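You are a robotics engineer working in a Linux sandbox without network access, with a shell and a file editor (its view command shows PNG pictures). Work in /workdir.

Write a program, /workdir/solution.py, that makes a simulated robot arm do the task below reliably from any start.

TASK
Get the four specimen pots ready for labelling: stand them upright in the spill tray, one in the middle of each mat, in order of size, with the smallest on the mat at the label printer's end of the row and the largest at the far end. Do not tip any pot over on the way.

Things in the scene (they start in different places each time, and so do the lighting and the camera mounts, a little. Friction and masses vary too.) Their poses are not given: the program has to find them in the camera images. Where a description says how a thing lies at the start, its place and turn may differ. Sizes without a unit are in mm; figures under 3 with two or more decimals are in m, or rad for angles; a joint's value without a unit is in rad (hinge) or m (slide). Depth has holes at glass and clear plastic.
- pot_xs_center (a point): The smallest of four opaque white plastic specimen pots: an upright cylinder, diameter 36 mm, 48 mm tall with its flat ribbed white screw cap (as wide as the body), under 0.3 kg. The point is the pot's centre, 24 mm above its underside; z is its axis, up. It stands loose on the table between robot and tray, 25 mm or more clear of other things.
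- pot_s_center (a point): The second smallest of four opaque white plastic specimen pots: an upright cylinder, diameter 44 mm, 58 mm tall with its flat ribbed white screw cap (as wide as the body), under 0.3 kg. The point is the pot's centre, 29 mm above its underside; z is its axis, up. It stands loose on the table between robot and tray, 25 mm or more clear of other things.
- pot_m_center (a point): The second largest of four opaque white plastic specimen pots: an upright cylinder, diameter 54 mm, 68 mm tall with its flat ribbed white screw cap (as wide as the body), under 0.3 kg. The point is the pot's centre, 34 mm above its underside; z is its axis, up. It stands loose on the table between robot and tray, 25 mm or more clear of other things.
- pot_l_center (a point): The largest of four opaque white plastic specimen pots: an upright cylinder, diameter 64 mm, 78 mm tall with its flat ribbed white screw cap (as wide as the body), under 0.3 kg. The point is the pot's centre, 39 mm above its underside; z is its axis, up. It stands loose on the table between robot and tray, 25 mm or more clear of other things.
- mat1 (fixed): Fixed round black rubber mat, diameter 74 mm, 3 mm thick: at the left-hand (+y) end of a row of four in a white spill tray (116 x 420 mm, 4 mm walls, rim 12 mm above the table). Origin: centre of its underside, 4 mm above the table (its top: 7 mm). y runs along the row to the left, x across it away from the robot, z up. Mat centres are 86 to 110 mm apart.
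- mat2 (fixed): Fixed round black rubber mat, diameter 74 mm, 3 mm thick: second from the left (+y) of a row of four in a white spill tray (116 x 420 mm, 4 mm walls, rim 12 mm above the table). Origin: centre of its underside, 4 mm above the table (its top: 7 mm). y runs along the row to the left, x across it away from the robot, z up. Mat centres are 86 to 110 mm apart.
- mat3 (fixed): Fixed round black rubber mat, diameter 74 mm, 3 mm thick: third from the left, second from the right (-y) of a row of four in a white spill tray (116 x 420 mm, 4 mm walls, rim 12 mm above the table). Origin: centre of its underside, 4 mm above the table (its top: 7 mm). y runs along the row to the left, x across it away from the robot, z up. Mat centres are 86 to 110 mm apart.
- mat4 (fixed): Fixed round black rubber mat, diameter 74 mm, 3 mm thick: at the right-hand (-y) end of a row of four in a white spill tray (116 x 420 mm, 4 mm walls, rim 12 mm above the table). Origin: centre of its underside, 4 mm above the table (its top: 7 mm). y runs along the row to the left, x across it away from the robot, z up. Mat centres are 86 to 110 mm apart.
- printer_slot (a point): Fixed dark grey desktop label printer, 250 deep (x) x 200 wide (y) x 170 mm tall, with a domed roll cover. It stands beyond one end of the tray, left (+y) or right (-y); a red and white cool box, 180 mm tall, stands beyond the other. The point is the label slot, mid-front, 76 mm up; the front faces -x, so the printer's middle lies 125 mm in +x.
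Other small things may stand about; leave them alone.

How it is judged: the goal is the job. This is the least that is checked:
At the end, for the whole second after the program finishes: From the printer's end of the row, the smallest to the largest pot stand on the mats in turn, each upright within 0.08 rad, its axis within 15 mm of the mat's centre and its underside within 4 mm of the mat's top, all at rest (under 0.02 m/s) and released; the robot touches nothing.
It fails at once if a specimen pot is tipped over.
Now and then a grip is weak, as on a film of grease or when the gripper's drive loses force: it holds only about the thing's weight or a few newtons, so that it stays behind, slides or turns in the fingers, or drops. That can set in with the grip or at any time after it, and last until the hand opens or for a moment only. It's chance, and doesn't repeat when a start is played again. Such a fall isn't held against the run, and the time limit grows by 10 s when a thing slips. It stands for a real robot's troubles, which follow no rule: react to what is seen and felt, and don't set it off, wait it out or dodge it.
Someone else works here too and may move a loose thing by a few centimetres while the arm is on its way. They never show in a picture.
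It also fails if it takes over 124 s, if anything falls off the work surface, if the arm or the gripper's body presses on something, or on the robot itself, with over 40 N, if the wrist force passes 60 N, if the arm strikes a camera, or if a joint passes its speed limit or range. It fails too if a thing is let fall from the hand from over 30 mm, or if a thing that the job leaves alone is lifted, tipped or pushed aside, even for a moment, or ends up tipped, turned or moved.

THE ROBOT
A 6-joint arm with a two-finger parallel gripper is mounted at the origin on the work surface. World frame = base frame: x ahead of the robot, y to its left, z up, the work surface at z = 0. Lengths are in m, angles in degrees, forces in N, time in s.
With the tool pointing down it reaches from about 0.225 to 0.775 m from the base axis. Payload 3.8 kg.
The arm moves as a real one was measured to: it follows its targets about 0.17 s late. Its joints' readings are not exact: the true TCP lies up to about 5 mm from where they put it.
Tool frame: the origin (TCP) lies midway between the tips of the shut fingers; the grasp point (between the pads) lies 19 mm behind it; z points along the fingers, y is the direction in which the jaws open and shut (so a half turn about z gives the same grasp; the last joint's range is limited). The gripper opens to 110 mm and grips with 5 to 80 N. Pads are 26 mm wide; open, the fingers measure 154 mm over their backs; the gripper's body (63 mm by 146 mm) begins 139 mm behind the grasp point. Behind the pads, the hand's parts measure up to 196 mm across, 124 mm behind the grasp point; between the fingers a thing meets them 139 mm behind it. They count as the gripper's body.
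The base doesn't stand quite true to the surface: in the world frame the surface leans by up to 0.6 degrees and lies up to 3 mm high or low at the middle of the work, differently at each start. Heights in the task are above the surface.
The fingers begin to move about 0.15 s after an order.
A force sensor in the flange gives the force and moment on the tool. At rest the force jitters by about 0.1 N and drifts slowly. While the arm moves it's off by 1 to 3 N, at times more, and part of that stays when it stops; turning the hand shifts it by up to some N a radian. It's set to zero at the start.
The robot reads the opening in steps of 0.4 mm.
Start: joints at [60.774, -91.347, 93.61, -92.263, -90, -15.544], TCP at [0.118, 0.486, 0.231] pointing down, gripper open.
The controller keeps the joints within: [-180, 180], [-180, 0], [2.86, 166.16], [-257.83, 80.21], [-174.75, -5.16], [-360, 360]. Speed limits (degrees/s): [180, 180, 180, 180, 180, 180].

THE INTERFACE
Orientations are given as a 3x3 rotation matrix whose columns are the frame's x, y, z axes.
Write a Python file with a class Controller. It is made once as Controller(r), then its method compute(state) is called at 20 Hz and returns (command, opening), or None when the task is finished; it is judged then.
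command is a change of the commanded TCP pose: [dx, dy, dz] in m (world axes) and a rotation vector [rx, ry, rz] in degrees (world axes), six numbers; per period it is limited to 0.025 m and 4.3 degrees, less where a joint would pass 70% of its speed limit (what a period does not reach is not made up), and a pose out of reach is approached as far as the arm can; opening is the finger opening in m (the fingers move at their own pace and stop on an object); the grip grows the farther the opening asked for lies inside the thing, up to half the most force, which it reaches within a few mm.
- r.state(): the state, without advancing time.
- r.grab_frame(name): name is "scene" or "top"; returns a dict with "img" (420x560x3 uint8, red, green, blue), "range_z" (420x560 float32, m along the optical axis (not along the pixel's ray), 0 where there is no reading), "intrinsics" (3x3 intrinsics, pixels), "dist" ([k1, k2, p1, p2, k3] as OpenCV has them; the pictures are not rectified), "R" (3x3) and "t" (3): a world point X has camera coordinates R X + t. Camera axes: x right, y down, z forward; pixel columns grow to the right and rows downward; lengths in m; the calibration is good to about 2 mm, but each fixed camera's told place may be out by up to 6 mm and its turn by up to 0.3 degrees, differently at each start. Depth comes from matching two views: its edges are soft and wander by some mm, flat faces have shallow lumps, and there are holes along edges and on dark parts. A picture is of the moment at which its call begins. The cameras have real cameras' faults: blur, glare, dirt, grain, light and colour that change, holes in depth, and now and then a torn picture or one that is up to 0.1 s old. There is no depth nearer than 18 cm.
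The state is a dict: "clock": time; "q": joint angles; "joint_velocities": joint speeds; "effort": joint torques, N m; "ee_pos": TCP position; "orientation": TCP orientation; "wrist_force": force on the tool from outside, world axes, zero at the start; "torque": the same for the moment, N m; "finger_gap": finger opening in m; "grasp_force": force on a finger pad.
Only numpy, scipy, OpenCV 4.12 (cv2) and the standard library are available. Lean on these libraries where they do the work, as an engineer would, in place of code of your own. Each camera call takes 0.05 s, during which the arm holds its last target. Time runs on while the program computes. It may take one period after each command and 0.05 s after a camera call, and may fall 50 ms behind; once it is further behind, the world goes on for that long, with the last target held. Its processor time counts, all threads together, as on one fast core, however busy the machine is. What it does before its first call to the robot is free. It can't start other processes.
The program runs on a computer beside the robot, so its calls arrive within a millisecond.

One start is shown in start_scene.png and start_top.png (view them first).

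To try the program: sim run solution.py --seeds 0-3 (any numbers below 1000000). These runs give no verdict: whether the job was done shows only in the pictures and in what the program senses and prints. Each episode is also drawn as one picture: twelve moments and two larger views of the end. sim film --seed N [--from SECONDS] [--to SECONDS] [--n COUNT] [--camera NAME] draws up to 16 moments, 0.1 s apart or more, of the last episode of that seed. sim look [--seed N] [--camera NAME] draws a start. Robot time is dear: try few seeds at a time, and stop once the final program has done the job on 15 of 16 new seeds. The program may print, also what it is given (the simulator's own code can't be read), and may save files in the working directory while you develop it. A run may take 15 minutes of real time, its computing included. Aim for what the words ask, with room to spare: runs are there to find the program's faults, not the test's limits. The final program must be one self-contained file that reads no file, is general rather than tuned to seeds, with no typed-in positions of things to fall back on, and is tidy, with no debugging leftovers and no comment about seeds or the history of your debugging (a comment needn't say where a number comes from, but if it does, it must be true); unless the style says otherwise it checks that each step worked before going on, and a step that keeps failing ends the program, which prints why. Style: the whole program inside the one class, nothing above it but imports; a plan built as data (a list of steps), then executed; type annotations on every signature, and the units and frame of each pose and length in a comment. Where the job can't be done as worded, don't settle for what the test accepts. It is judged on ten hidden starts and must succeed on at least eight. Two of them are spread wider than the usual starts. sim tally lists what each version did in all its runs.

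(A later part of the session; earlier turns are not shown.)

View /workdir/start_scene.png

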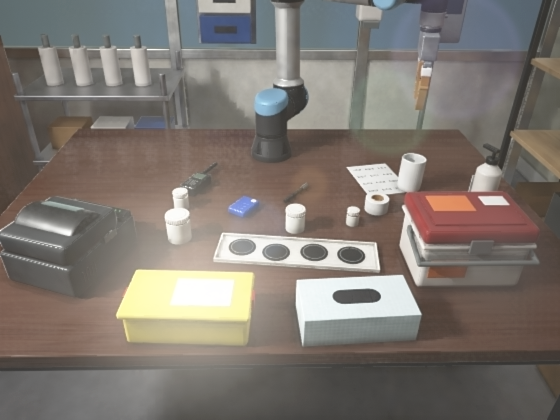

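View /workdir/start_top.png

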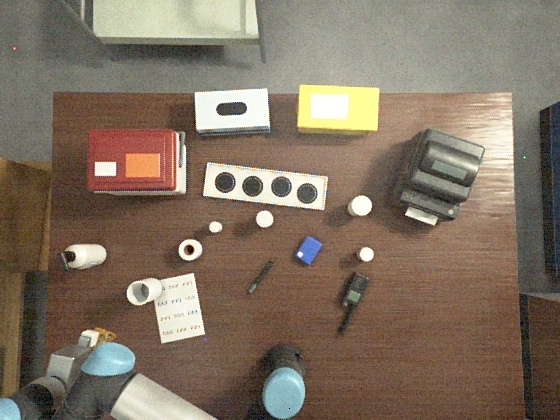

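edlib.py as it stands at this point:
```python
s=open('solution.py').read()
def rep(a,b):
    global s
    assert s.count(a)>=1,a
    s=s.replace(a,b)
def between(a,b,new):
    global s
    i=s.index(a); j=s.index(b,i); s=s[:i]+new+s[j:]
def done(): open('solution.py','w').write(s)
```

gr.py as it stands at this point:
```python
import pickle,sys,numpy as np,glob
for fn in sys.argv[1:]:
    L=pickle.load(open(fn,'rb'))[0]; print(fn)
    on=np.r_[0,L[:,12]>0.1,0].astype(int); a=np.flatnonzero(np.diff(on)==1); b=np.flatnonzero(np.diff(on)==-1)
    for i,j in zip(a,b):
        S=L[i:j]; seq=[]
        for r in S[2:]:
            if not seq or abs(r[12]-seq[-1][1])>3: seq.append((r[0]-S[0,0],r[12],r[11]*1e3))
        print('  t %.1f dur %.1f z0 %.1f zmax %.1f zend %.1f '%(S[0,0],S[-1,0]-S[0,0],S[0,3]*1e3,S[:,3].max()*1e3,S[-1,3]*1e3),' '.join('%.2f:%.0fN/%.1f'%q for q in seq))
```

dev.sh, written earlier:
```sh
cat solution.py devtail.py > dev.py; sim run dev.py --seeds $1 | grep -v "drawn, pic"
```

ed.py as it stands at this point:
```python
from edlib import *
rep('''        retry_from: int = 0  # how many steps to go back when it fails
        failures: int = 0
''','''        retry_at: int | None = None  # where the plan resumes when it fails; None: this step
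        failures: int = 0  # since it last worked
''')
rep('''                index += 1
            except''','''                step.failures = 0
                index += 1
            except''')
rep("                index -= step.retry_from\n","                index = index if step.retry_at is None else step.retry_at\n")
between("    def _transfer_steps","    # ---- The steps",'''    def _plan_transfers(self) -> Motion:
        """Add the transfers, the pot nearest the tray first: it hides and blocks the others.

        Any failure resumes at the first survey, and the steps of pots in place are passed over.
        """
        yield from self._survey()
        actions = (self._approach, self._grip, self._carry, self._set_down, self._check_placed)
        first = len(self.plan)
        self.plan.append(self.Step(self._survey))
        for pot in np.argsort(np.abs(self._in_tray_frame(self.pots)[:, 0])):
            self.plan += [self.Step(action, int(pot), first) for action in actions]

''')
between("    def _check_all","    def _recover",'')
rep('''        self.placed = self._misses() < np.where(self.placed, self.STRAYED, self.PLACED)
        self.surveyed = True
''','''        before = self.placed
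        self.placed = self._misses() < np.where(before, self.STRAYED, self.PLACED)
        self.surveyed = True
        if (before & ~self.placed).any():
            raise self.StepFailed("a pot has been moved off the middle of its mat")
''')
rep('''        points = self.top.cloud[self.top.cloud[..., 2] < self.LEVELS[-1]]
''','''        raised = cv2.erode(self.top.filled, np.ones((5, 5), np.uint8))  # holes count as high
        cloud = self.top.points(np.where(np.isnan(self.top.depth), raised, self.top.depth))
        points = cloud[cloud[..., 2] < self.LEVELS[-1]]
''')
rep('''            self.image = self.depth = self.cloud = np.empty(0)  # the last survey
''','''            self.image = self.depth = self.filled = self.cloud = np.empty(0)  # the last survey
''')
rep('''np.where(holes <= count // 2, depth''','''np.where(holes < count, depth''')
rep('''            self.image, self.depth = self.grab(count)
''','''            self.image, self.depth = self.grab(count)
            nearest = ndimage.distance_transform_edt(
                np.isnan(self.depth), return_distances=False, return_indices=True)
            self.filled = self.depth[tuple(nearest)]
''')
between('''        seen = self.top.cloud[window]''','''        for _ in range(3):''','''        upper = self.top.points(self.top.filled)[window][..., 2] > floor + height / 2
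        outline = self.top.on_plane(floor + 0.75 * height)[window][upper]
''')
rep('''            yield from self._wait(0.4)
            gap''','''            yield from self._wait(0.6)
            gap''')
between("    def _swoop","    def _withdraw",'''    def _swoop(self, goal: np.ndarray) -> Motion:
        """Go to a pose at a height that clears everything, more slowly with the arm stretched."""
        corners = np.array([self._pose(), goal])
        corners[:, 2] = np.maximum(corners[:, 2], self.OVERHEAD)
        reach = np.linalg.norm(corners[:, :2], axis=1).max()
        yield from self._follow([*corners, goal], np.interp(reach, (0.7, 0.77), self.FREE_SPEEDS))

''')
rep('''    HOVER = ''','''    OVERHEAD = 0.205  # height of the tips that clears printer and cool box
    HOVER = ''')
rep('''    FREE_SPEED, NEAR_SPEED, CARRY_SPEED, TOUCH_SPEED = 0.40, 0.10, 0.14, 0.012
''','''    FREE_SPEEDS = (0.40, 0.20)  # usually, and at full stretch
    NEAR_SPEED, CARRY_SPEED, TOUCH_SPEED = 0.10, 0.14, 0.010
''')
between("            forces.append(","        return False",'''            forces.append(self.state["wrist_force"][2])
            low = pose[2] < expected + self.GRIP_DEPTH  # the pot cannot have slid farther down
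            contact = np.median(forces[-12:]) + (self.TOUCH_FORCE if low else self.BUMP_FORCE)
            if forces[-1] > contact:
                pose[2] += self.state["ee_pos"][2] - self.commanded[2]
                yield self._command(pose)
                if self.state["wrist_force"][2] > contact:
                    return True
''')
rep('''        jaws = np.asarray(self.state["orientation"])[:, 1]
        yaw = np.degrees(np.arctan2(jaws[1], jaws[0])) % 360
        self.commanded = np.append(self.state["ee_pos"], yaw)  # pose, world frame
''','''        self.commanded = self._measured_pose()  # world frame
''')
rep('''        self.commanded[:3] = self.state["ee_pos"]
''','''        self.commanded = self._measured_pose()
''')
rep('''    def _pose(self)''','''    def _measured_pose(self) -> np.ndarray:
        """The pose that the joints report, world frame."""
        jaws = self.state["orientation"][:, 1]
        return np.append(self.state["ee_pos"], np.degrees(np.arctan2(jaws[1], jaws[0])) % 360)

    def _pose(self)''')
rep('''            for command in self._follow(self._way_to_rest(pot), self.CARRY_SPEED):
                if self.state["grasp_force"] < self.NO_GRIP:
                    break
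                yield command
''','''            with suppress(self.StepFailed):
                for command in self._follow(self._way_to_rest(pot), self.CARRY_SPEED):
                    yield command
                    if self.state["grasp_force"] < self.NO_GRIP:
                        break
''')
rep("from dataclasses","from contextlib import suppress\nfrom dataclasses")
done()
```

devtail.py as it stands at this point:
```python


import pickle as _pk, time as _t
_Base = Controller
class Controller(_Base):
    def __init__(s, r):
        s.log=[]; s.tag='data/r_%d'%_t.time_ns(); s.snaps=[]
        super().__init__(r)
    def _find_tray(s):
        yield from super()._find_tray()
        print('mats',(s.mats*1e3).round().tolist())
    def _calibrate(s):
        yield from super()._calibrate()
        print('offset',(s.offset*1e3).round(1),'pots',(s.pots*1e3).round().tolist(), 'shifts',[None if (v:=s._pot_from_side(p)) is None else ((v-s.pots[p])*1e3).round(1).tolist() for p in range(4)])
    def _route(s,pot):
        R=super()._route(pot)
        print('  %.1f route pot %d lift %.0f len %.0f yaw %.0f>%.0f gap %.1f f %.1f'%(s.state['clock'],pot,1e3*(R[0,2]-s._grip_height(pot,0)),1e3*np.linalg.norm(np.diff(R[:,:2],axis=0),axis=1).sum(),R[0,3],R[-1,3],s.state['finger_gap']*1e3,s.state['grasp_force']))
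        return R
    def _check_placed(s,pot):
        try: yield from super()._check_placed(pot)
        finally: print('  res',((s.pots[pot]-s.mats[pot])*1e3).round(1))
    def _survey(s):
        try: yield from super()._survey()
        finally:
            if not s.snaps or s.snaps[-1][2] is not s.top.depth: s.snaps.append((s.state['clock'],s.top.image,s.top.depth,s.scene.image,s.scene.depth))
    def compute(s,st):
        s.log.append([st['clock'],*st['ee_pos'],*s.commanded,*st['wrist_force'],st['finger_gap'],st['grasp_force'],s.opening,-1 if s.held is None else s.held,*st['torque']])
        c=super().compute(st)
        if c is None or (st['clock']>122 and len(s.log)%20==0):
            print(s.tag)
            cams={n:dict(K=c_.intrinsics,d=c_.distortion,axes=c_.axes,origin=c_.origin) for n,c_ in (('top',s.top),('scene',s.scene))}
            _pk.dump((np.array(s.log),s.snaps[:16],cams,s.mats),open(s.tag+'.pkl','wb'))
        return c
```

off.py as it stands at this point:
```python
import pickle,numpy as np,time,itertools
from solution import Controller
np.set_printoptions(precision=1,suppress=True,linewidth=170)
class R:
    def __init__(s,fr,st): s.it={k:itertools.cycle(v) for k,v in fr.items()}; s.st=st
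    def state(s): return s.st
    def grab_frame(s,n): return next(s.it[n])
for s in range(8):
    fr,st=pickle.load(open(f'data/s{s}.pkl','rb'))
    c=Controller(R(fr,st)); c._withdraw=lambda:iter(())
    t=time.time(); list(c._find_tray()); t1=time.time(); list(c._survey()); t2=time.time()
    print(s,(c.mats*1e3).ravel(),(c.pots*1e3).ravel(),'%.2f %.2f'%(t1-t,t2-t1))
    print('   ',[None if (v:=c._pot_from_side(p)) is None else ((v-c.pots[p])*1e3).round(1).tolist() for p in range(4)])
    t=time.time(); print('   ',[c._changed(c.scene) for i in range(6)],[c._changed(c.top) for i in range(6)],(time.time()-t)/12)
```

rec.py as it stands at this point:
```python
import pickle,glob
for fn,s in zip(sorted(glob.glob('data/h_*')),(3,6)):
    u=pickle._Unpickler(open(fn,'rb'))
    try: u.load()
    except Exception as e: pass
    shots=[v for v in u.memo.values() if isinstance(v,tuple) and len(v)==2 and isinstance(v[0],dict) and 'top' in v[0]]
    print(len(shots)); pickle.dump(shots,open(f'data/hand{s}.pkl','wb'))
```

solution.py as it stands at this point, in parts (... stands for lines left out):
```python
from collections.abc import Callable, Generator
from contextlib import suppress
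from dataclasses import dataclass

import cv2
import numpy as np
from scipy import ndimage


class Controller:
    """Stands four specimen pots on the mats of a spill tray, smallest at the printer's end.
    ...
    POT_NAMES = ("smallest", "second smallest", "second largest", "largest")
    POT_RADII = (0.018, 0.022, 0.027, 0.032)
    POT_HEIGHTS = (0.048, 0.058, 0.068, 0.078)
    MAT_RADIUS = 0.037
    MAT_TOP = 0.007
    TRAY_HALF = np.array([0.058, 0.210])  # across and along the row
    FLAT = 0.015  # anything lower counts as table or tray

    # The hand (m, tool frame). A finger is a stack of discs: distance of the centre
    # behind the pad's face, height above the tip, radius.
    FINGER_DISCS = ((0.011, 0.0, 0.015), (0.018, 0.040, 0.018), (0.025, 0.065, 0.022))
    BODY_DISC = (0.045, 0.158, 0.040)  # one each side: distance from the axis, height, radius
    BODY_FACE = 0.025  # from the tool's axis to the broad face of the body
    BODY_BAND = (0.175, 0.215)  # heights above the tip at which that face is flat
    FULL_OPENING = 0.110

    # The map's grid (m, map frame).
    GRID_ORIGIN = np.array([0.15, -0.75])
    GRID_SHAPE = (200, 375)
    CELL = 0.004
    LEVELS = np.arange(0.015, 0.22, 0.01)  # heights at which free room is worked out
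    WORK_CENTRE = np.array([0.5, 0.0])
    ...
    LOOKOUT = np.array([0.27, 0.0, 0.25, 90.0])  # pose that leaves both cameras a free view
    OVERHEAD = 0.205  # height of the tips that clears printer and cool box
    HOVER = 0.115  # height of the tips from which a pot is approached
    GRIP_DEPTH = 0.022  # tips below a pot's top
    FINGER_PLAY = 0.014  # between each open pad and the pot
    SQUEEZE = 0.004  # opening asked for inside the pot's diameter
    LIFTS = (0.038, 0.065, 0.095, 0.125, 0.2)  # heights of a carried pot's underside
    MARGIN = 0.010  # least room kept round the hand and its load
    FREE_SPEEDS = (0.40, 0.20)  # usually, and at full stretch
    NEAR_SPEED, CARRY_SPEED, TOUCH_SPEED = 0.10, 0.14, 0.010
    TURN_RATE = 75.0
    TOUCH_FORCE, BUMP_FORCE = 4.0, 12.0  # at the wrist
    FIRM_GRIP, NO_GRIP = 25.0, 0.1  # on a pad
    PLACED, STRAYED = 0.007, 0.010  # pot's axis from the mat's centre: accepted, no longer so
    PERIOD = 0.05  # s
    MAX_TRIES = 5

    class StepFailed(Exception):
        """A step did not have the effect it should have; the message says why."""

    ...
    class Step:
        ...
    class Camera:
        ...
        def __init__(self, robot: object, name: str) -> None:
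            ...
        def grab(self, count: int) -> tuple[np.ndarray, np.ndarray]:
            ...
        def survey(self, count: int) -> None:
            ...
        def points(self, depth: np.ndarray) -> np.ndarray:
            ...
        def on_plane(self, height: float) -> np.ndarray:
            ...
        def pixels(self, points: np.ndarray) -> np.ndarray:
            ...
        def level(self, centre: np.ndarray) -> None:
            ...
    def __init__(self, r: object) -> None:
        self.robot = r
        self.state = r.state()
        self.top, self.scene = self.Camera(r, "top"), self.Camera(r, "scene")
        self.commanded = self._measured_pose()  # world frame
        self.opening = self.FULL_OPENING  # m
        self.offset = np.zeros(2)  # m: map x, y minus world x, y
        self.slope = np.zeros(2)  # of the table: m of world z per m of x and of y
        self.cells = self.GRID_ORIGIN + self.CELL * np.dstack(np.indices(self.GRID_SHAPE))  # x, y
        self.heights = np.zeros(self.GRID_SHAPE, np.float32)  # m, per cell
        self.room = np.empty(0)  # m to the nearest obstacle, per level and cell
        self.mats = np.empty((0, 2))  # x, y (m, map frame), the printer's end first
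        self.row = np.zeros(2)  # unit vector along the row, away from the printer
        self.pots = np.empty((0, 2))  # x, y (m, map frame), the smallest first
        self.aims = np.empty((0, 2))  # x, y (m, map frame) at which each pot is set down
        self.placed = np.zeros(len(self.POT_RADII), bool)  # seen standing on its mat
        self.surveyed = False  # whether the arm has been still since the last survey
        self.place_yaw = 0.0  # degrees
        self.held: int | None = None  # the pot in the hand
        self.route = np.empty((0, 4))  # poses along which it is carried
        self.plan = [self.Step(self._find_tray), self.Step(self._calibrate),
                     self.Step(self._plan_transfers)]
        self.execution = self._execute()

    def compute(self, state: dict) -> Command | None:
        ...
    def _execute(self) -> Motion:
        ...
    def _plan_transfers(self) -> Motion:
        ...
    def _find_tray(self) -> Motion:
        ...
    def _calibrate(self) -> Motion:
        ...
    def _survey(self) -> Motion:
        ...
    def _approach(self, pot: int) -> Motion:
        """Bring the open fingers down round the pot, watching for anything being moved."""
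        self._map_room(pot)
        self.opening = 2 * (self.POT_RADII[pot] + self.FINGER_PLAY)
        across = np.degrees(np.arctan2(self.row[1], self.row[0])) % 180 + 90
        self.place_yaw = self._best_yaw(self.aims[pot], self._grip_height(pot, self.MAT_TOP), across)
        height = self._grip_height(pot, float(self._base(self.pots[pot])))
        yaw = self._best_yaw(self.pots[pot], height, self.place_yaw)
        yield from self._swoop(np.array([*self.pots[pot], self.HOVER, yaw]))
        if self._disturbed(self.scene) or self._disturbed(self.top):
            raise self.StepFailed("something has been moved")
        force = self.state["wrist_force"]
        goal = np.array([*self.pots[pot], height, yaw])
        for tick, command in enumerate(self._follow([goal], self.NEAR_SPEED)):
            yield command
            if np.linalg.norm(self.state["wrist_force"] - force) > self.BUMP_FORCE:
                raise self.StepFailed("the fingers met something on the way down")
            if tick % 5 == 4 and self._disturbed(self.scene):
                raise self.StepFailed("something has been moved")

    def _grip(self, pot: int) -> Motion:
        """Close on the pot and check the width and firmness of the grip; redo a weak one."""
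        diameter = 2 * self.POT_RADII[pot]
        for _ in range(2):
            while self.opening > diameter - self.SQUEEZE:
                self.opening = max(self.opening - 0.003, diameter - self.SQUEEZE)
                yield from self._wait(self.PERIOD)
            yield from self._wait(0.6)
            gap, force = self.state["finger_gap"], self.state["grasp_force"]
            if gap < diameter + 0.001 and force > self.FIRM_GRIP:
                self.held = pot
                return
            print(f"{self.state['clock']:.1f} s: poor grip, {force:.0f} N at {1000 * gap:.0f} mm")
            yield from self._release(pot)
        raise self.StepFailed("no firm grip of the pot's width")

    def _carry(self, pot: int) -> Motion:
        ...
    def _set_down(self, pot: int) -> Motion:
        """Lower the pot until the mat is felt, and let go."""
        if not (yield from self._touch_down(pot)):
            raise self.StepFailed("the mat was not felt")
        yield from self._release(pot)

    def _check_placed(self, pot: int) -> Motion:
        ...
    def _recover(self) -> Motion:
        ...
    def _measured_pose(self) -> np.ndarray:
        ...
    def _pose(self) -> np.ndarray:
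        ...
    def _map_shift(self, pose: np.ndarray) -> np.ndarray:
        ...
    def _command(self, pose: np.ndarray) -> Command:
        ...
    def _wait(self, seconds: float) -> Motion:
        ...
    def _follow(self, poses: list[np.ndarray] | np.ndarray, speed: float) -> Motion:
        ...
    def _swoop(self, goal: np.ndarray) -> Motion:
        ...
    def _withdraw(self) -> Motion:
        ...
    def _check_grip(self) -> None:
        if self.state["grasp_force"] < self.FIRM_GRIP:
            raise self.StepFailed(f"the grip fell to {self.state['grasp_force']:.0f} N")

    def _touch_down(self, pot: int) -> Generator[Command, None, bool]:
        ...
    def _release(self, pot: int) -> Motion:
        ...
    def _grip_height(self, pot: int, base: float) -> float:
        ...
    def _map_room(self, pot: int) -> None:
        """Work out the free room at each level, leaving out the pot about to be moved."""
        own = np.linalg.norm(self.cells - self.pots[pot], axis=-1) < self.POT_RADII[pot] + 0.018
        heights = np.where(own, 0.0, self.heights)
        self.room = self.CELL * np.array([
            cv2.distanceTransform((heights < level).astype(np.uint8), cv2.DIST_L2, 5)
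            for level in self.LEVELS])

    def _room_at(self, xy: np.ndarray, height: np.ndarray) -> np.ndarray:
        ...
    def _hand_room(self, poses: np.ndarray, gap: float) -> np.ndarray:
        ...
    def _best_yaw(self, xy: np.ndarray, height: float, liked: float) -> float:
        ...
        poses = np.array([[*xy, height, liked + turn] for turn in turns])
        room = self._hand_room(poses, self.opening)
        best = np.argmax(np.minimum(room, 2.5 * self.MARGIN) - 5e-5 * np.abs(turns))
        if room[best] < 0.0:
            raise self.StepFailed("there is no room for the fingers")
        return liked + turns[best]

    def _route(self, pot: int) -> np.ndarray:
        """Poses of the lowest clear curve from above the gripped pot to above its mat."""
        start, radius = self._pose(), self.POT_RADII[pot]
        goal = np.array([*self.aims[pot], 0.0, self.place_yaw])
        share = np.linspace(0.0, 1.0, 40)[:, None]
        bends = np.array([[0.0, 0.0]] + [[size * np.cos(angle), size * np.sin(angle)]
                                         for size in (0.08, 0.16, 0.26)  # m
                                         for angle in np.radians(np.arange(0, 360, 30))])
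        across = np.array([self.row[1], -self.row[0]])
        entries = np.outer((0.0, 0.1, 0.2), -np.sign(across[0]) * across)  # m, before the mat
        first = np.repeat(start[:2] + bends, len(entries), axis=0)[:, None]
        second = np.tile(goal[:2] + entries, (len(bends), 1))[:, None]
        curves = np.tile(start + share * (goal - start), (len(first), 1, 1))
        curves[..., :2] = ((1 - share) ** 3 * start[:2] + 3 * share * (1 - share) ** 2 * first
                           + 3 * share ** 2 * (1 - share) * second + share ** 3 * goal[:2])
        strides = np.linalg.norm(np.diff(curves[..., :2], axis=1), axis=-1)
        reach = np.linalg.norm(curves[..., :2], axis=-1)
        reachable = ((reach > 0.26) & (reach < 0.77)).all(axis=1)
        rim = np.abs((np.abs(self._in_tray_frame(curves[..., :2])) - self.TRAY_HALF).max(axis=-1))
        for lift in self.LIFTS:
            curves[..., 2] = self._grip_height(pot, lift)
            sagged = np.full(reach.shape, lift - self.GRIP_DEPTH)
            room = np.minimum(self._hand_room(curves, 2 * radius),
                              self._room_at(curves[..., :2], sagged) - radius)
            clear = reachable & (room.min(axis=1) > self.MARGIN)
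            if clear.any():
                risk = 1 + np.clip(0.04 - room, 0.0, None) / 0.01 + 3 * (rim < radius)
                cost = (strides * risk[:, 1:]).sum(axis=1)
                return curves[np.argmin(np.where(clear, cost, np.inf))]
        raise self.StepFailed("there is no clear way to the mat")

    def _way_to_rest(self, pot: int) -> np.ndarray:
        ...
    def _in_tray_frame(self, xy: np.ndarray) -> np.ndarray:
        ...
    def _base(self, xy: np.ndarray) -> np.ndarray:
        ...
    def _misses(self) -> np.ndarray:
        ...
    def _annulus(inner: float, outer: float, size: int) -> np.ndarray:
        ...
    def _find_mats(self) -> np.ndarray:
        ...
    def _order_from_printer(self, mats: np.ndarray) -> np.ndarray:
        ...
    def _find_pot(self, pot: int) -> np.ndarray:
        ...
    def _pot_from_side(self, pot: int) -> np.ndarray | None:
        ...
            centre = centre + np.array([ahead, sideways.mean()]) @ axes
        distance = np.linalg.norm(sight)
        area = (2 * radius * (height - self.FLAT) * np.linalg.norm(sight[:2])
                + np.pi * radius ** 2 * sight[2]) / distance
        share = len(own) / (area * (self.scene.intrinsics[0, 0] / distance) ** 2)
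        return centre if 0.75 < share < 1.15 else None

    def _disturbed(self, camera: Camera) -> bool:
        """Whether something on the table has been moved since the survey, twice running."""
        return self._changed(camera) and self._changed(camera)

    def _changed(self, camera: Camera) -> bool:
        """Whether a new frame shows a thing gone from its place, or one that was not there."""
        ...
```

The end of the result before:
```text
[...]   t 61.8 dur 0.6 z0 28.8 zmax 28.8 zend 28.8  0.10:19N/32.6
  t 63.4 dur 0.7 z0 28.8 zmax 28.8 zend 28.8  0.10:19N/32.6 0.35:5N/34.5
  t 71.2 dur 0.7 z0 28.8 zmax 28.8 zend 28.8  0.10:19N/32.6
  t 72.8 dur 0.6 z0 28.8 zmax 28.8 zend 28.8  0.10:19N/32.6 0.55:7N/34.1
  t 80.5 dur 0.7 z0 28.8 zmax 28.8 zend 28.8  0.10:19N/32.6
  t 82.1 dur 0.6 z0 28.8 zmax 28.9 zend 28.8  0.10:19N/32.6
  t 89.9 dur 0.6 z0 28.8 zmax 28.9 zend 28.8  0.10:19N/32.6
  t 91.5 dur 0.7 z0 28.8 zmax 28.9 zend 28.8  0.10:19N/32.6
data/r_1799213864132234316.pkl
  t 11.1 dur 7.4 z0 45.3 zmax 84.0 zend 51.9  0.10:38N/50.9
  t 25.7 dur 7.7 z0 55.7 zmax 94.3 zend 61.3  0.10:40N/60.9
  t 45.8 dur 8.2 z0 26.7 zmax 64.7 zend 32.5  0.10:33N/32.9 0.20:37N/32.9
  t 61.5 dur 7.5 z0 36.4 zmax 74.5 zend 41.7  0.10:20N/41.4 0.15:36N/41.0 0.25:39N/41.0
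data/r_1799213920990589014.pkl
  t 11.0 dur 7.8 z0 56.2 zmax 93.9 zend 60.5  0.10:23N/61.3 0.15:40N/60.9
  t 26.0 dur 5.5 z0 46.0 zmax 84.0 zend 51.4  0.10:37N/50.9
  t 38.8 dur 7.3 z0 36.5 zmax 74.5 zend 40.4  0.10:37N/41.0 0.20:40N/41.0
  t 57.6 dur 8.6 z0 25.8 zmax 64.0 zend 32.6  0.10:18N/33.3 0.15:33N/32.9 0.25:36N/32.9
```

```bash
cd /workdir; cat > ed.py <<'E'
from edlib import *
rep('''    FIRM_GRIP, NO_GRIP = 25.0, 0.1  # on a pad
''','''    FIRM_GRIP, NO_GRIP = 13.0, 0.1  # on a pad
    GRIP_KEPT = 0.75  # share of its greatest force below which a grip is giving way
''')
between('''        for _ in range(2):
            while''','''            print(f"{self.state['clock']:.1f} s: poor''','''        for _ in range(3):
            while self.opening > diameter - self.SQUEEZE:
                self.opening = max(self.opening - 0.003, diameter - self.SQUEEZE)
                yield from self._wait(self.PERIOD)
            self.sound_force = self.FIRM_GRIP
            for command in self._wait(0.5):
                yield command
                self.sound_force = max(self.sound_force, self.GRIP_KEPT * self.state["grasp_force"])
            gap, force = self.state["finger_gap"], self.state["grasp_force"]
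            if gap < diameter and force > self.sound_force:
                self.held = pot
                return
''')
rep('''        if self.state["grasp_force"] < self.FIRM_GRIP:''','''        if self.state["grasp_force"] < self.sound_force:''')
rep('''        self.route = np.empty''','''        self.sound_force = self.FIRM_GRIP  # N: the least on a pad while that grip is sound
        self.route = np.empty''')
done()
E
python3 ed.py; rm data/r_*; time bash dev.sh 1,3,4,5,6,7 | grep -v "mats \[\|offset"; python3 gr.py data/r_*.pkl
```

```text
seed 1: ran (75.74 s, 0.59 s of it while the program computed)
  peaks (forces smoothed over 0.04 s; joint_speed as a share of its limit): {'wrist_N': 14.49, 'joint_speed': 0.52}
  printed:
      11.4 route pot 2 lift 38 len 382 yaw 193>193 gap 50.9 f 39.6
      res [ 0.5 -0.5]
    25.9 s: poor grip, 3 N at 43 mm
      27.4 route pot 1 lift 38 len 167 yaw 203>193 gap 40.6 f 22.3
      res [0.1 0.6]
      40.0 route pot 3 lift 38 len 138 yaw 193>193 gap 60.5 f 26.0
    41.5 s: carry (largest pot) failed: the grip fell to 16 N
      51.5 route pot 3 lift 38 len 110 yaw 193>193 gap 60.5 f 25.9
      res [0.4 0.6]
      63.9 route pot 0 lift 38 len 469 yaw 193>193 gap 32.6 f 21.3
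      res [-2.   0.6]
    Done; pots stand [2.1 0.4 0.7 1.4] mm from their mats' centres
    data/r_1799214105798930309
seed 3: ran (77.42 s, 0.67 s of it while the program computed)
  peaks (forces smoothed over 0.04 s; joint_speed as a share of its limit): {'wrist_N': 9.0, 'joint_speed': 0.52}; upsets: ['pot_xs was moved 25 mm at 20.7 s']
  printed:
      11.7 route pot 3 lift 38 len 159 yaw 177>177 gap 60.9 f 40.0
      res [-0.8 -1.5]
    21.5 s: approach (second largest pot) failed: something has been moved
    28.5 s: poor grip, 12 N at 51 mm
      30.0 route pot 2 lift 38 len 263 yaw 177>177 gap 50.6 f 21.8
    30.9 s: carry (second largest pot) failed: the grip fell to 8 N
    38.4 s: poor grip, 4 N at 53 mm
      39.9 route pot 2 lift 38 len 276 yaw 177>177 gap 50.6 f 21.7
      res [0.3 0.1]
      53.4 route pot 0 lift 38 len 341 yaw 172>177 gap 32.6 f 18.5
      res [1.  0.5]
      67.3 route pot 1 lift 38 len 281 yaw 177>177 gap 40.6 f 20.7
      res [ 2.7 -0.4]
    Done; pots stand [0.7 2.7 0.7 1.9] mm from their mats' centres
    data/r_1799214105616248179
seed 4: ran (74.96 s, 0.61 s of it while the program computed)
  peaks (forces smoothed over 0.04 s; joint_speed as a share of its limit): {'wrist_N': 10.89, 'joint_speed': 0.55}
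  printed:
      11.7 route pot 0 lift 38 len 242 yaw 180>180 gap 32.9 f 40.0
      res [-2.2  1.5]
    24.6 s: poor grip, 28 N at 61 mm
      26.1 route pot 3 lift 38 len 252 yaw 180>180 gap 60.5 f 28.2
    26.5 s: carry (largest pot) failed: the grip fell to 18 N
    35.8 s: poor grip, 5 N at 63 mm
      37.3 route pot 3 lift 38 len 252 yaw 180>180 gap 60.5 f 28.2
      res [-0.8 -1.4]
      50.3 route pot 2 lift 38 len 246 yaw 180>180 gap 50.6 f 26.8
      res [-2.7  1. ]
      63.5 route pot 1 lift 38 len 459 yaw 180>180 gap 40.6 f 25.0
      res [-0.5 -1.7]
    Done; pots stand [2.4 1.8 1.9 1.1] mm from their mats' centres
    data/r_1799214105713680218
seed 5: ran (65.91 s, 0.66 s of it while the program computed)
  peaks (forces smoothed over 0.04 s; joint_speed as a share of its limit): {'wrist_N': 19.17, 'joint_speed': 0.52}
  printed:
      11.2 route pot 0 lift 38 len 157 yaw 162>162 gap 32.9 f 36.5
      res [-0.9 -0.3]
      23.2 route pot 1 lift 38 len 119 yaw 162>162 gap 41.0 f 38.5
    23.5 s: carry (second smallest pot) failed: the grip fell to 19 N
      33.2 route pot 1 lift 38 len 118 yaw 162>162 gap 40.6 f 21.4
      res [0.  0.3]
      44.8 route pot 2 lift 38 len 221 yaw 162>162 gap 50.6 f 23.1
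      res [ 0.3 -2.1]
      57.0 route pot 3 lift 38 len 175 yaw 162>162 gap 60.5 f 24.7
      res [-1.5 -1.7]
    Done; pots stand [1.7 0.3 1.8 2.2] mm from their mats' centres
    data/r_1799214105607267242
seed 6: ran (66.56 s, 0.56 s of it while the program computed)
  peaks (forces smoothed over 0.04 s; joint_speed as a share of its limit): {'wrist_N': 15.23, 'joint_speed': 0.52}
  printed:
      11.2 route pot 2 lift 38 len 273 yaw 180>180 gap 50.9 f 40.0
      res [-0.  -0.5]
      24.6 route pot 1 lift 65 len 478 yaw 180>180 gap 41.0 f 40.0
      res [1.1 1.3]
    40.0 s: poor grip, 7 N at 62 mm
      41.5 route pot 3 lift 95 len 404 yaw 180>180 gap 60.5 f 27.1
      res [-1.7 -0.8]
      56.5 route pot 0 lift 38 len 261 yaw 110>180 gap 32.6 f 22.2
      res [ 2.7 -4.3]
    Done; pots stand [5.1 1.5 0.2 0.7] mm from their mats' centres
    data/r_1799214204071965320
seed 7: ran (74.98 s, 0.72 s of it while the program computed)
  peaks (forces smoothed over 0.04 s; joint_speed as a share of its limit): {'wrist_N': 14.87, 'joint_speed': 0.52}
  printed:
      12.3 route pot 1 lift 38 len 315 yaw 245>165 gap 41.0 f 40.0
      res [-0.1  5.7]
      25.4 route pot 3 lift 38 len 275 yaw 165>165 gap 61.3 f 40.0
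      res [-3.9 -0. ]
      38.2 route pot 2 lift 38 len 348 yaw 165>165 gap 50.9 f 40.0
      res [-2.7 -0.7]
      51.9 route pot 0 lift 38 len 539 yaw 115>165 gap 32.9 f 38.4
      res [0.7 9. ]
    62.0 s: check placed (smallest pot) failed: it stands 9 mm from the mat's centre
      67.5 route pot 0 lift 38 len 13 yaw 165>165 gap 32.9 f 38.4
      res [-2.8 -2.7]
    Done; pots stand [3.8 5.5 3.3 3.5] mm from their mats' centres
    data/r_1799214217973756583
6 run
data/r_1799214105607267242.pkl
  t 10.8 dur 5.2 z0 24.6 zmax 63.0 zend 31.7  0.10:33N/32.9 0.20:36N/32.9
  t 22.8 dur 3.2 z0 36.2 zmax 46.9 zend 26.2  0.10:35N/41.0 0.20:38N/41.0 0.65:19N/40.6 0.75:14N/41.0
  t 32.8 dur 4.9 z0 36.2 zmax 74.2 zend 42.2  0.10:19N/40.6
  t 44.4 dur 5.7 z0 45.6 zmax 84.5 zend 53.0  0.10:20N/50.9 5.55:24N/50.6
  t 56.6 dur 5.3 z0 56.9 zmax 95.3 zend 63.7  0.10:22N/60.9 5.15:25N/60.5
data/r_1799214105616248179.pkl
  t 11.3 dur 5.2 z0 56.6 zmax 96.2 zend 64.8  0.10:38N/60.9
  t 28.1 dur 0.6 z0 45.4 zmax 45.4 zend 45.4  0.10:20N/51.3 0.15:36N/50.9 0.25:39N/50.9 0.40:18N/50.9 0.45:12N/51.3
  t 29.6 dur 1.4 z0 45.4 zmax 83.0 zend 83.0  0.10:19N/50.9 1.30:8N/51.7
  t 38.0 dur 0.6 z0 45.6 zmax 45.6 zend 45.5  0.10:19N/50.9 0.20:9N/51.7 0.25:4N/52.5
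  t 39.5 dur 6.2 z0 45.5 zmax 86.2 zend 54.3  0.10:19N/50.9
  t 52.9 dur 6.8 z0 24.5 zmax 66.1 zend 33.7  0.10:11N/33.3 0.15:16N/32.6
  t 66.9 dur 6.3 z0 34.9 zmax 76.3 zend 43.3  0.10:18N/40.6
data/r_1799214105713680218.pkl
  t 11.3 dur 5.8 z0 25.7 zmax 63.7 zend 31.4  0.10:37N/32.9 0.20:40N/32.9
  t 24.2 dur 0.6 z0 56.7 zmax 56.7 zend 56.7  0.10:40N/61.3 0.20:23N/60.9 0.25:27N/60.9
  t 25.7 dur 2.8 z0 56.6 zmax 85.1 zend 60.5  0.10:25N/60.9 0.85:18N/61.3 0.90:22N/60.9
  t 35.4 dur 0.5 z0 56.7 zmax 56.7 zend 56.7  0.10:25N/60.9 0.20:9N/62.0 0.25:6N/62.8
  t 36.9 dur 5.9 z0 56.7 zmax 94.4 zend 61.9  0.10:25N/60.9 5.70:28N/60.5
  t 49.9 dur 5.9 z0 46.5 zmax 84.5 zend 51.3  0.10:24N/50.9 5.75:27N/50.6
  t 63.1 dur 7.6 z0 37.3 zmax 75.2 zend 41.1  0.10:22N/41.0 7.45:25N/40.6
data/r_1799214105798930309.pkl
  t 11.1 dur 6.8 z0 47.8 zmax 85.7 zend 54.2  0.10:36N/50.9 0.20:40N/50.9
  t 25.5 dur 0.6 z0 36.6 zmax 36.6 zend 36.6  0.10:37N/41.0 0.20:20N/40.6 0.25:4N/42.5
  t 27.0 dur 5.3 z0 36.6 zmax 74.8 zend 42.2  0.10:20N/40.6 5.15:23N/40.6
  t 39.6 dur 4.1 z0 56.3 zmax 94.2 zend 59.3  0.10:23N/60.9 1.90:16N/61.3 1.95:21N/60.5
  t 51.1 dur 4.8 z0 55.9 zmax 93.8 zend 61.6  0.10:23N/60.9 4.60:26N/60.5
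  t 63.5 dur 7.8 z0 26.2 zmax 65.2 zend 31.7  0.10:19N/32.6
data/r_1799214204071965320.pkl
  t 10.8 dur 6.2 z0 46.1 zmax 83.9 zend 51.6  0.10:40N/50.9
  t 24.2 dur 8.4 z0 36.0 zmax 101.0 zend 41.1  0.10:39N/41.0
  t 39.6 dur 0.6 z0 56.6 zmax 56.6 zend 56.6  0.10:25N/61.7 0.15:40N/61.3 0.25:11N/62.0 0.30:7N/62.4
  t 41.1 dur 8.2 z0 56.6 zmax 151.4 zend 63.1  0.10:24N/60.9 8.00:27N/60.5
  t 56.1 dur 6.1 z0 27.3 zmax 65.3 zend 31.7  0.10:20N/32.9
data/r_1799214217973756583.pkl
  t 11.7 dur 0.1 z0 33.0 zmax 33.0 zend 33.0  
  t 11.9 dur 6.4 z0 33.0 zmax 74.0 zend 42.5  0.10:38N/41.0
  t 24.9 dur 6.2 z0 55.2 zmax 95.5 zend 64.0  0.10:24N/61.7 0.15:40N/61.3
  t 37.8 dur 6.7 z0 44.0 zmax 84.9 zend 53.1  0.10:40N/50.9
  t 51.5 dur 8.1 z0 28.8 zmax 66.7 zend 32.2  0.10:35N/32.9 0.20:38N/32.9
  t 67.0 dur 3.8 z0 32.2 zmax 63.2 zend 32.1  0.10:35N/32.9 0.20:38N/32.9

real	3m35.616s
user	0m0.033s
sys	0m0.007s
```

```bash
cd /workdir; mkdir -p old; cp data/r_*.pkl old/; cat > ed.py <<'E'
from edlib import *
between("    def _calibrate","    def _survey","")
rep('''[self.Step(self._find_tray), self.Step(self._calibrate),
                     self.Step(self._plan_transfers)]''','''[self.Step(self._find_tray), self.Step(self._plan_transfers)]''')
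rep('''        self.placed = np.zeros(''','''        self.pairs: list[np.ndarray] = []  # x, y (m) of a pot in the map, then as "scene" sees it
        self.placed = np.zeros(''')
rep('''        before = self.placed
''','''        for pot in np.flatnonzero(self._base(self.pots) == 0):
            if (seen := self._pot_from_side(pot)) is not None:
                self.pairs.append(np.append(self.pots[pot], seen))
        if not self.pairs:
            raise self.StepFailed("the scene camera has no clear view of any pot")
        before = self.placed
''')
rep('''        yield from self._swoop(np.array([*self.pots[pot], self.HOVER, yaw]))
''','''        above, goal = (np.array([*self.pots[pot], z, yaw]) for z in (self.HOVER, height))
        yield from self._swoop(above)
        self._sight_hand()
''')
rep('''        goal = np.array([*self.pots[pot], height, yaw])
        for tick, command in enumerate(self._follow([goal], self.NEAR_SPEED)):''','''        for tick, command in enumerate(self._follow([above, goal], self.NEAR_SPEED)):''')
rep('''        """Lower the pot until the mat is felt, and let go."""
''','''        """Centre the pot over its mat, lower it until the mat is felt, and let go."""
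        self._sight_hand()
        yield from self._follow(self.route[-1:], self.NEAR_SPEED)
''')
rep('''    BODY_FACE = 0.025  # from the tool's axis to the broad face of the body
    BODY_BAND = (0.175, 0.215)  # heights above the tip at which that face is flat
''','''    BODY_HALF = np.array([0.025, 0.073])  # from the axis to the body's flat faces, in x and y
    BODY_BAND = (0.175, 0.215)  # heights above the tip at which only those faces are seen
''')
rep('''    def _disturbed(''','''    def _sight_hand(self) -> None:
        """Tie the map to the robot here: the scene camera sees both the pots and the hand."""
        tcp, axes = self.state["ee_pos"], self.state["orientation"][:2, :2]
        points = self.scene.points(self.scene.grab(3)[1]).reshape(-1, 3) - tcp
        band = points[(points[:, 2] > self.BODY_BAND[0]) & (points[:, 2] < self.BODY_BAND[1])]
        band = band[:, :2] @ axes  # tool frame
        toward = (self.scene.origin - tcp)[:2] @ axes
        toward /= np.linalg.norm(toward)
        aside = np.array([-toward[1], toward[0]])
        centre = np.zeros(2)
        for reach in (0.025, 0.012, 0.012):  # m beyond the faces
            own = band[(np.abs(band - centre) < self.BODY_HALF + reach).all(axis=1)] - centre
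            if len(own) < 150:
                raise self.StepFailed("the scene camera does not see the hand")
            to_face = ((self.BODY_HALF - own * np.sign(toward)) / (np.abs(toward) + 1e-6)).min(axis=1)
            centre += aside * np.mean(own @ aside) - toward * np.median(to_face)
        pairs = np.array(self.pairs)
        nearness = 1 / (np.sum((pairs[:, :2] - tcp[:2]) ** 2, axis=1) + 0.1 ** 2)
        offset = axes @ centre - np.average(pairs[:, 2:] - pairs[:, :2], axis=0, weights=nearness)
        if np.linalg.norm(offset) > 0.025:
            raise self.StepFailed("cameras and robot disagree by more than they can")
        self.offset = offset

    def _disturbed(''')
between('''        share = np.linspace''','''        reach = np.linalg.norm(curves''','''        curves = self._curves(start, goal)
        legs = np.diff(curves, axis=1)
        durations = np.maximum(np.linalg.norm(legs[..., :2], axis=-1) / self.CARRY_SPEED,
                               np.abs(legs[..., 3]) / self.TURN_RATE)
''')
rep("cost = (strides * risk[:, 1:]).sum(axis=1)","cost = (durations * risk[:, 1:]).sum(axis=1) + 0.005 * np.abs(legs[..., 3]).sum(axis=1)")
rep('''    def _route(self''','''    def _curves(self, start: np.ndarray, goal: np.ndarray) -> np.ndarray:
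        """Poses along many cubic Bezier curves, which leave, arrive and turn in different ways."""
        angles = np.radians(np.arange(0, 360, 30))
        compass = np.column_stack([np.cos(angles), np.sin(angles)])
        leaves = np.vstack([np.zeros(2), 0.08 * compass, 0.16 * compass, 0.28 * compass])  # m
        front = -np.sign(self.row[1]) * np.array([self.row[1], -self.row[0]])
        arrives = np.outer((-0.1, 0.0, 0.1, 0.2, 0.32), front)  # m
        turns = (0.0, -60.0, 60.0, -110.0, 110.0)  # degrees
        handles = np.array([[start, start + (*leave, 0, turn), goal + (*arrive, 0, turn), goal]
                            for leave, arrive, turn in product(leaves, arrives, turns)])
        t = np.linspace(0.0, 1.0, 50)[:, None]
        return np.hstack([(1 - t) ** 3, 3 * t * (1 - t) ** 2, 3 * t ** 2 * (1 - t), t ** 3]) @ handles

    def _route(self''')
rep("from dataclasses import dataclass\n","from dataclasses import dataclass\nfrom itertools import product\n")
done()
E
python3 ed.py
python3 - <<'E'
import re
s=open('/workdir/devtail.py').read()
i=s.index("    def _calibrate"); j=s.index("    def _route")
s=s[:i]+'''    def _sight_hand(s):
        super()._sight_hand(); print('    offset',(s.offset*1e3).round(1),'at',(s.commanded*[1e3,1e3,1e3,1]).round())
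'''+s[j:]
open('/workdir/devtail.py','w').write(s)
E
cat > off2.py <<'E'
import pickle,numpy as np,time,itertools,cv2
from solution import Controller
np.set_printoptions(precision=1,suppress=True,linewidth=170)
class R:
    def __init__(s,fr,st): s.it={k:itertools.cycle(v) for k,v in fr.items()}; s.st=st
    def state(s): return s.st
    def grab_frame(s,n): return next(s.it[n])
for s in range(8):
    fr,st=pickle.load(open(f'data/s{s}.pkl','rb'))
    c=Controller(R(fr,st)); c._withdraw=lambda:iter(())
    list(c._find_tray()); list(c._survey()); out=[]
    for pot in np.argsort(np.abs(c._in_tray_frame(c.pots)[:, 0])):
        c._map_room(pot); c.opening=2*(c.POT_RADII[pot]+c.FINGER_PLAY)
        across=np.degrees(np.arctan2(c.row[1],c.row[0]))%180+90
        c.place_yaw=c._best_yaw(c.aims[pot],c._grip_height(pot,.007),across); h=c._grip_height(pot,0)
        yaw=c._best_yaw(c.pots[pot],h,c.place_yaw); c.commanded=np.array([*c.pots[pot],h,yaw])
        d=np.linalg.norm(c.cells-c.pots[pot],axis=-1); ext=d[(d<c.POT_RADII[pot]+.024)&(c.heights>.015)].max()-c.POT_RADII[pot]
        t=time.time(); Rr=c._route(pot)
        out.append('p%d lift %.0f len %.0f turn %.0f ext %.0f (%.2fs)'%(pot,1e3*(Rr[0,2]-h),1e3*np.linalg.norm(np.diff(Rr[:,:2],axis=0),axis=1).sum(),np.abs(np.diff(Rr[:,3])).sum(),ext*1e3,time.time()-t))
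        c.heights[d<c.POT_RADII[pot]+.018]=0
        c.heights[np.linalg.norm(c.cells-c.mats[pot],axis=-1)<c.POT_RADII[pot]+.006]=c.POT_HEIGHTS[pot]+.007
    print(s,' | '.join(out))
for s in (3,6):
    sh=pickle.load(open(f'data/hand{s}.pkl','rb'))
    c=Controller(R(*sh[0])); c._withdraw=lambda:iter(()); list(c._find_tray()); list(c._survey())
    for fr,st in sh[1:]:
        c.scene.robot=R(fr,st); c.state=st; c._sight_hand(); print(s,c.offset*1e3)
E
python3 off2.py
```

```text
0 p0 lift 38 len 174 turn 0 ext 3 (0.02s) | p1 lift 38 len 222 turn 0 ext 3 (0.02s) | p2 lift 38 len 223 turn 0 ext 7 (0.02s) | p3 lift 38 len 634 turn 0 ext 11 (0.02s)
1 p2 lift 38 len 375 turn 5 ext 9 (0.02s) | p1 lift 38 len 167 turn 20 ext 5 (0.02s) | p3 lift 38 len 144 turn 0 ext 9 (0.02s) | p0 lift 38 len 483 turn 0 ext 4 (0.02s)
2 p0 lift 38 len 148 turn 20 ext 6 (0.02s) | p2 lift 38 len 278 turn 0 ext 5 (0.02s) | p1 lift 38 len 277 turn 0 ext 5 (0.02s) | p3 lift 38 len 669 turn 35 ext 14 (0.02s)
3 p3 lift 38 len 155 turn 0 ext 8 (0.02s) | p2 lift 38 len 284 turn 0 ext 5 (0.02s) | p0 lift 38 len 321 turn 0 ext 5 (0.02s) | p1 lift 38 len 311 turn 0 ext 6 (0.02s)
4 p0 lift 38 len 241 turn 0 ext 3 (0.02s) | p3 lift 38 len 270 turn 0 ext 8 (0.02s) | p2 lift 38 len 242 turn 0 ext 6 (0.02s) | p1 lift 38 len 451 turn 0 ext 6 (0.02s)
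5 p0 lift 38 len 157 turn 0 ext 4 (0.02s) | p1 lift 38 len 120 turn 0 ext 5 (0.02s) | p2 lift 38 len 220 turn 0 ext 5 (0.02s) | p3 lift 38 len 188 turn 0 ext 7 (0.02s)
6 p2 lift 38 len 298 turn 0 ext 7 (0.02s) | p1 lift 38 len 589 turn 165 ext 6 (0.02s) | p3 lift 38 len 545 turn 0 ext 10 (0.02s) | p0 lift 38 len 260 turn 70 ext 2 (0.02s)
7 p1 lift 38 len 475 turn 75 ext 6 (0.02s) | p3 lift 38 len 314 turn 0 ext 7 (0.02s) | p2 lift 38 len 342 turn 0 ext 8 (0.02s) | p0 lift 38 len 745 turn 50 ext 7 (0.02s)
3 [-1.7 -2.4]
3 [-2.4  0.2]
3 [-1.3  0.7]
3 [-1.5  1.1]
6 [-3.6 -1.5]
6 [-3.4 -1.2]
6 [-3.1  1. ]
6 [-3.7  0.5]
```

```bash
cd /workdir; sed -i 's/self.POT_RADII\[pot\] + 0.018/self.POT_RADII[pot] + 0.016/' solution.py; rm data/r_*; time bash dev.sh 7,10-16 | grep -v "mats \["; python3 gr.py data/r_*.pkl | awk 'NF>13 || /data/'
```

```text
seed 7: ran (76.37 s, 0.67 s of it while the program computed)
  peaks (forces smoothed over 0.04 s; joint_speed as a share of its limit): {'wrist_N': 17.98, 'joint_speed': 0.52}
  printed:
        offset [-0.9 -2.3] at [ 393. -298.  112.  240.]
      8.8 route pot 1 lift 38 len 475 yaw 240>165 gap 41.0 f 40.0
        offset [-1.1 -4.1] at [604. -60.  74. 165.]
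      res [-0.1  5.5]
        offset [ 1.2 -3.9] at [449. -59. 114. 165.]
      23.8 route pot 3 lift 38 len 275 yaw 165>165 gap 61.3 f 40.0
        offset [-1.6 -5.9] at [653. 121.  96. 165.]
      res [-3.1  3. ]
        offset [ 0.7 -3.8] at [ 409. -181.  113.  165.]
      37.5 route pot 2 lift 38 len 343 yaw 165>165 gap 50.9 f 40.0
        offset [-1.4 -6.9] at [629.  24.  85. 165.]
      res [-3.   3.6]
        offset [-1.5 -6.3] at [517. 337. 118. 115.]
      51.9 route pot 0 lift 38 len 541 yaw 115>165 gap 32.9 f 38.4
        offset [ 2.3 -5. ] at [ 580. -153.   63.  165.]
      res [-3.7 10.1]
    62.7 s: check placed (smallest pot) failed: it stands 11 mm from the mat's centre
        offset [ 1.9 -5.2] at [ 573. -145.  114.  165.]
      68.3 route pot 0 lift 38 len 15 yaw 165>165 gap 32.9 f 38.1
        offset [ 1.7 -5.4] at [ 579. -159.   63.  165.]
      res [-3.5 -3.1]
    Done; pots stand [4.6 5.8 5.3 4.2] mm from their mats' centres
    data/r_1799214455669289176
seed 10: ran (66.13 s, 0.53 s of it while the program computed)
  peaks (forces smoothed over 0.04 s; joint_speed as a share of its limit): {'wrist_N': 13.43, 'joint_speed': 0.56}
  printed:
        offset [-1.7  1.9] at [494. -31. 115. 181.]
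      8.1 route pot 0 lift 38 len 275 yaw 181>181 gap 32.9 f 39.0
        offset [-1.5 -2. ] at [ 636. -252.   62.  181.]
      res [0. 3.]
        offset [-1.3  2.8] at [426. 229. 117. 181.]
      22.4 route pot 1 lift 38 len 497 yaw 181>181 gap 41.0 f 40.0
        offset [-0.7 -2.1] at [ 640. -150.   72.  181.]
      res [-0.   3.4]
        offset [-2.3  0.8] at [427.  46. 116. 181.]
    38.2 s: poor grip, 26 N at 51 mm
      39.7 route pot 2 lift 38 len 248 yaw 181>181 gap 50.6 f 25.6
        offset [-1.4 -0.4] at [631. -59.  83. 181.]
      res [1.7 0.6]
        offset [-1.1 -2.1] at [ 414. -375.  113.  191.]
      53.5 route pot 3 lift 38 len 526 yaw 191>181 gap 60.5 f 27.2
        offset [-2.2  1.4] at [629.  51.  94. 181.]
      res [ 0.5 -2.9]
    Done; pots stand [3.4 3.  0.5 2.9] mm from their mats' centres
    data/r_1799214455851169366
seed 11: ran (6.31 s, 0.51 s of it while the program computed)
  peaks (forces smoothed over 0.04 s; joint_speed as a share of its limit): {'wrist_N': 1.74, 'joint_speed': 0.52}
  printed:
    2.0 s: find tray failed: no row of four mats is seen
    2.0 s: find tray failed: no row of four mats is seen
    2.0 s: find tray failed: no row of four mats is seen
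    2.0 s: find tray failed: no row of four mats is seen
    2.0 s: find tray failed: no row of four mats is seen
    Giving up: find tray failed 5 times: no row of four mats is seen
    data/r_1799214455860713743
seed 12: ran (78.89 s, 0.69 s of it while the program computed)
  peaks (forces smoothed over 0.04 s; joint_speed as a share of its limit): {'wrist_N': 16.72, 'joint_speed': 0.53}
  printed:
        offset [-0.6  2.3] at [ 476. -142.  115.  178.]
      8.2 route pot 2 lift 38 len 286 yaw 178>178 gap 50.9 f 40.0
        offset [-2.4  8.1] at [588.  48.  85. 178.]
      res [ 0.9 -7.1]
    17.1 s: check placed (second largest pot) failed: it stands 7 mm from the mat's centre
        offset [-2.1  1.9] at [ 462. -367.  116.  178.]
      23.0 route pot 0 lift 38 len 675 yaw 178>178 gap 32.9 f 38.9
    24.7 s: carry (smallest pot) failed: the grip fell to 16 N
        offset [-0.6  2.3] at [ 508. -301.  116.  178.]
      36.4 route pot 0 lift 38 len 680 yaw 178>178 gap 32.6 f 21.5
        offset [-2.1  6.7] at [596. 248.  64. 178.]
      res [ 0.1 -4.7]
        offset [-4.   7.3] at [429.  93. 114. 178.]
      53.8 route pot 1 lift 38 len 176 yaw 178>178 gap 40.6 f 23.8
        offset [-0.8  7.6] at [597. 136.  74. 178.]
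      res [ 0.3 -2. ]
        offset [-2.1  4.8] at [433. 337. 113. 178.]
      66.9 route pot 3 lift 38 len 467 yaw 178>178 gap 60.5 f 26.9
        offset [-2.3  3. ] at [589. -46.  95. 178.]
      res [1.9 1.7]
    Done; pots stand [4.7 2.2 6.6 2.5] mm from their mats' centres
    data/r_1799214455851174116
seed 13: ran (83.95 s, 0.7 s of it while the program computed)
  peaks (forces smoothed over 0.04 s; joint_speed as a share of its limit): {'wrist_N': 9.71, 'joint_speed': 0.55}; upsets: ['pot_xs was moved 32 mm at 17.7 s']
  printed:
        offset [2.5 1.4] at [457. -68. 115. 178.]
      8.0 route pot 1 lift 38 len 209 yaw 178>178 gap 41.0 f 39.9
        offset [4.2 0.1] at [663. -78.  74. 178.]
      res [-2.   2.3]
        offset [3.2 4.5] at [426. 308. 116. 178.]
    18.7 s: approach (smallest pot) failed: something has been moved
        offset [2.  4.2] at [410. 277. 116. 178.]
      26.3 route pot 0 lift 38 len 561 yaw 178>178 gap 32.9 f 38.3
        offset [ 4.5 -1. ] at [ 655. -177.   63.  178.]
      res [1.1 6.3]
        offset [2.8 3.6] at [ 395. -360.  115.  228.]
      43.5 route pot 3 lift 38 len 568 yaw 228>178 gap 60.9 f 40.0
    44.4 s: carry (largest pot) failed: the grip fell to 22 N
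        offset [3.7 3.9] at [ 399. -362.  115.  233.]
      55.3 route pot 3 lift 38 len 550 yaw 233>178 gap 60.5 f 25.7
        offset [3.9 4.7] at [664. 117.  94. 178.]
      res [-0.8  1.6]
        offset [3.5 4.6] at [388. 404. 116. 178.]
      71.5 route pot 2 lift 38 len 507 yaw 178>178 gap 50.6 f 24.8
        offset [4. 4.] at [664.  15.  84. 178.]
      res [-1.7  4.2]
    Done; pots stand [6.8 2.4 4.5 2.4] mm from their mats' centres
    data/r_1799214479204949710
seed 14: ran (60.74 s, 0.49 s of it while the program computed)
  peaks (forces smoothed over 0.04 s; joint_speed as a share of its limit): {'wrist_N': 14.27, 'joint_speed': 0.59}
  printed:
        offset [1.3 1.2] at [ 396. -378.  115.  173.]
      7.7 route pot 2 lift 38 len 481 yaw 173>163 gap 50.9 f 40.0
        offset [-3.2  2.8] at [631. -10.  85. 163.]
      res [-1.3  0.6]
        offset [-2.8  2. ] at [508.  11. 115. 138.]
      23.0 route pot 0 lift 38 len 246 yaw 138>163 gap 32.9 f 37.6
        offset [2.1 2.2] at [ 586. -202.   65.  163.]
      res [-4.5  1.5]
        offset [-2.2  1.2] at [443. -24. 115. 163.]
    36.4 s: poor grip, 2 N at 43 mm
      37.9 route pot 1 lift 38 len 193 yaw 163>163 gap 40.6 f 21.2
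        offset [0.3 2.4] at [ 608. -112.   75.  163.]
      res [-4.4 -2.3]
        offset [-6.   2.9] at [442. 178. 114. 163.]
      50.7 route pot 3 lift 38 len 247 yaw 163>163 gap 60.5 f 24.7
        offset [-3.7  2.5] at [674.  82.  95. 163.]
      res [-1.5  2.6]
    Done; pots stand [4.5 5.5 1.2 3. ] mm from their mats' centres
    data/r_1799214561222422023
seed 15: ran (73.13 s, 0.68 s of it while the program computed)
  peaks (forces smoothed over 0.04 s; joint_speed as a share of its limit): {'wrist_N': 11.01, 'joint_speed': 0.52}
  printed:
        offset [-1.3  5.3] at [549.  -3. 115. 179.]
      8.0 route pot 1 lift 38 len 256 yaw 179>179 gap 41.0 f 36.6
        offset [-0.6 -1.3] at [ 662. -189.   73.  179.]
      res [-1.9  7.5]
    16.7 s: check placed (second smallest pot) failed: it stands 8 mm from the mat's centre
        offset [-1.7 -1.6] at [ 660. -175.  114.  179.]
      22.3 route pot 1 lift 38 len 11 yaw 179>179 gap 40.6 f 33.1
        offset [-1.  -1.8] at [ 664. -186.   73.  179.]
      res [-0.6 -3.6]
        offset [ 0.2 -0.8] at [ 539. -320.  112.  179.]
      34.1 route pot 0 lift 38 len 134 yaw 179>179 gap 32.9 f 34.7
        offset [ 0. -2.] at [ 658. -278.   62.  179.]
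      res [-1.4  2.3]
        offset [-3.6  3.7] at [498. 155. 117. 179.]
    47.0 s: poor grip, 22 N at 61 mm
      48.5 route pot 3 lift 38 len 260 yaw 179>179 gap 60.5 f 22.5
        offset [-0.3  5.7] at [666.   2.  95. 179.]
      res [-4.  -1.3]
        offset [-0.6 -1.6] at [ 419. -218.  113.  179.]
      62.5 route pot 2 lift 38 len 285 yaw 179>179 gap 50.6 f 19.6
        offset [-0.8 -0.2] at [657. -87.  84. 179.]
      res [-2.7  0.2]
    Done; pots stand [2.8 3.2 2.7 4.1] mm from their mats' centres
    data/r_1799214568506233623
seed 16: ran (71.74 s, 0.69 s of it while the program computed)
  peaks (forces smoothed over 0.04 s; joint_speed as a share of its limit): {'wrist_N': 15.54, 'joint_speed': 0.52}; upsets: ['pot_xs was moved 20 mm at 4.0 s']
  printed:
        offset [-4.2 -7.4] at [572. 148. 114. 161.]
    4.9 s: approach (smallest pot) failed: something has been moved
        offset [-4.2 -7.3] at [595. 152. 114. 161.]
      12.1 route pot 0 lift 38 len 91 yaw 161>161 gap 32.9 f 39.7
        offset [-3.4 -5.7] at [677. 113.  64. 161.]
      res [-3.9 -0.5]
        offset [ 1. -6.] at [ 419. -159.  116.  161.]
      24.2 route pot 2 lift 38 len 220 yaw 161>161 gap 50.9 f 40.0
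        offset [-1.6 -4.7] at [608. -77.  84. 161.]
      res [-4.4 -1.9]
        offset [-2.6 -6.5] at [430. 123. 115. 161.]
      37.6 route pot 1 lift 38 len 252 yaw 161>161 gap 41.0 f 40.0
    38.6 s: carry (second smallest pot) failed: the grip fell to 6 N
        offset [-3.5 -7.3] at [418. 122. 115. 161.]
      46.2 route pot 1 lift 38 len 258 yaw 161>161 gap 40.6 f 24.8
        offset [-3.9 -7. ] at [650.  21.  74. 161.]
      res [-2.   0.9]
        offset [-5.9 -5.9] at [401. 294. 114. 161.]
      59.4 route pot 3 lift 38 len 511 yaw 161>161 gap 60.5 f 27.7
        offset [ 1.5 -5.4] at [ 586. -167.   95.  161.]
      res [-6.4 -0.6]
    Done; pots stand [4.6 2.2 5.3 6.4] mm from their mats' centres
    data/r_1799214583935208089
8 run
data/r_1799214455669289176.pkl
data/r_1799214455851169366.pkl
data/r_1799214455851174116.pkl
  t 22.6 dur 5.4 z0 27.2 zmax 65.3 zend 18.5  0.10:36N/32.9 0.20:39N/32.9 2.15:16N/32.9 2.20:10N/33.7 5.25:15N/33.7 5.30:24N/32.9 5.40:28N/32.6
  t 53.3 dur 6.0 z0 34.8 zmax 74.3 zend 41.9  0.10:1N/43.7 0.15:14N/41.4 0.20:21N/40.6 5.90:24N/40.6
data/r_1799214455860713743.pkl
data/r_1799214479204949710.pkl
  t 43.0 dur 3.5 z0 55.6 zmax 93.3 zend 58.3  0.10:23N/61.3 0.15:40N/60.9 1.35:22N/60.9 1.40:14N/61.3 1.45:20N/60.9 1.60:23N/60.5
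data/r_1799214561222422023.pkl
  t 36.0 dur 0.6 z0 35.7 zmax 35.7 zend 35.7  0.10:20N/41.4 0.15:36N/41.0 0.25:9N/41.7 0.30:2N/43.3
data/r_1799214568506233623.pkl
data/r_1799214583935208089.pkl

real	4m13.781s
user	0m0.033s
sys	0m0.007s
```

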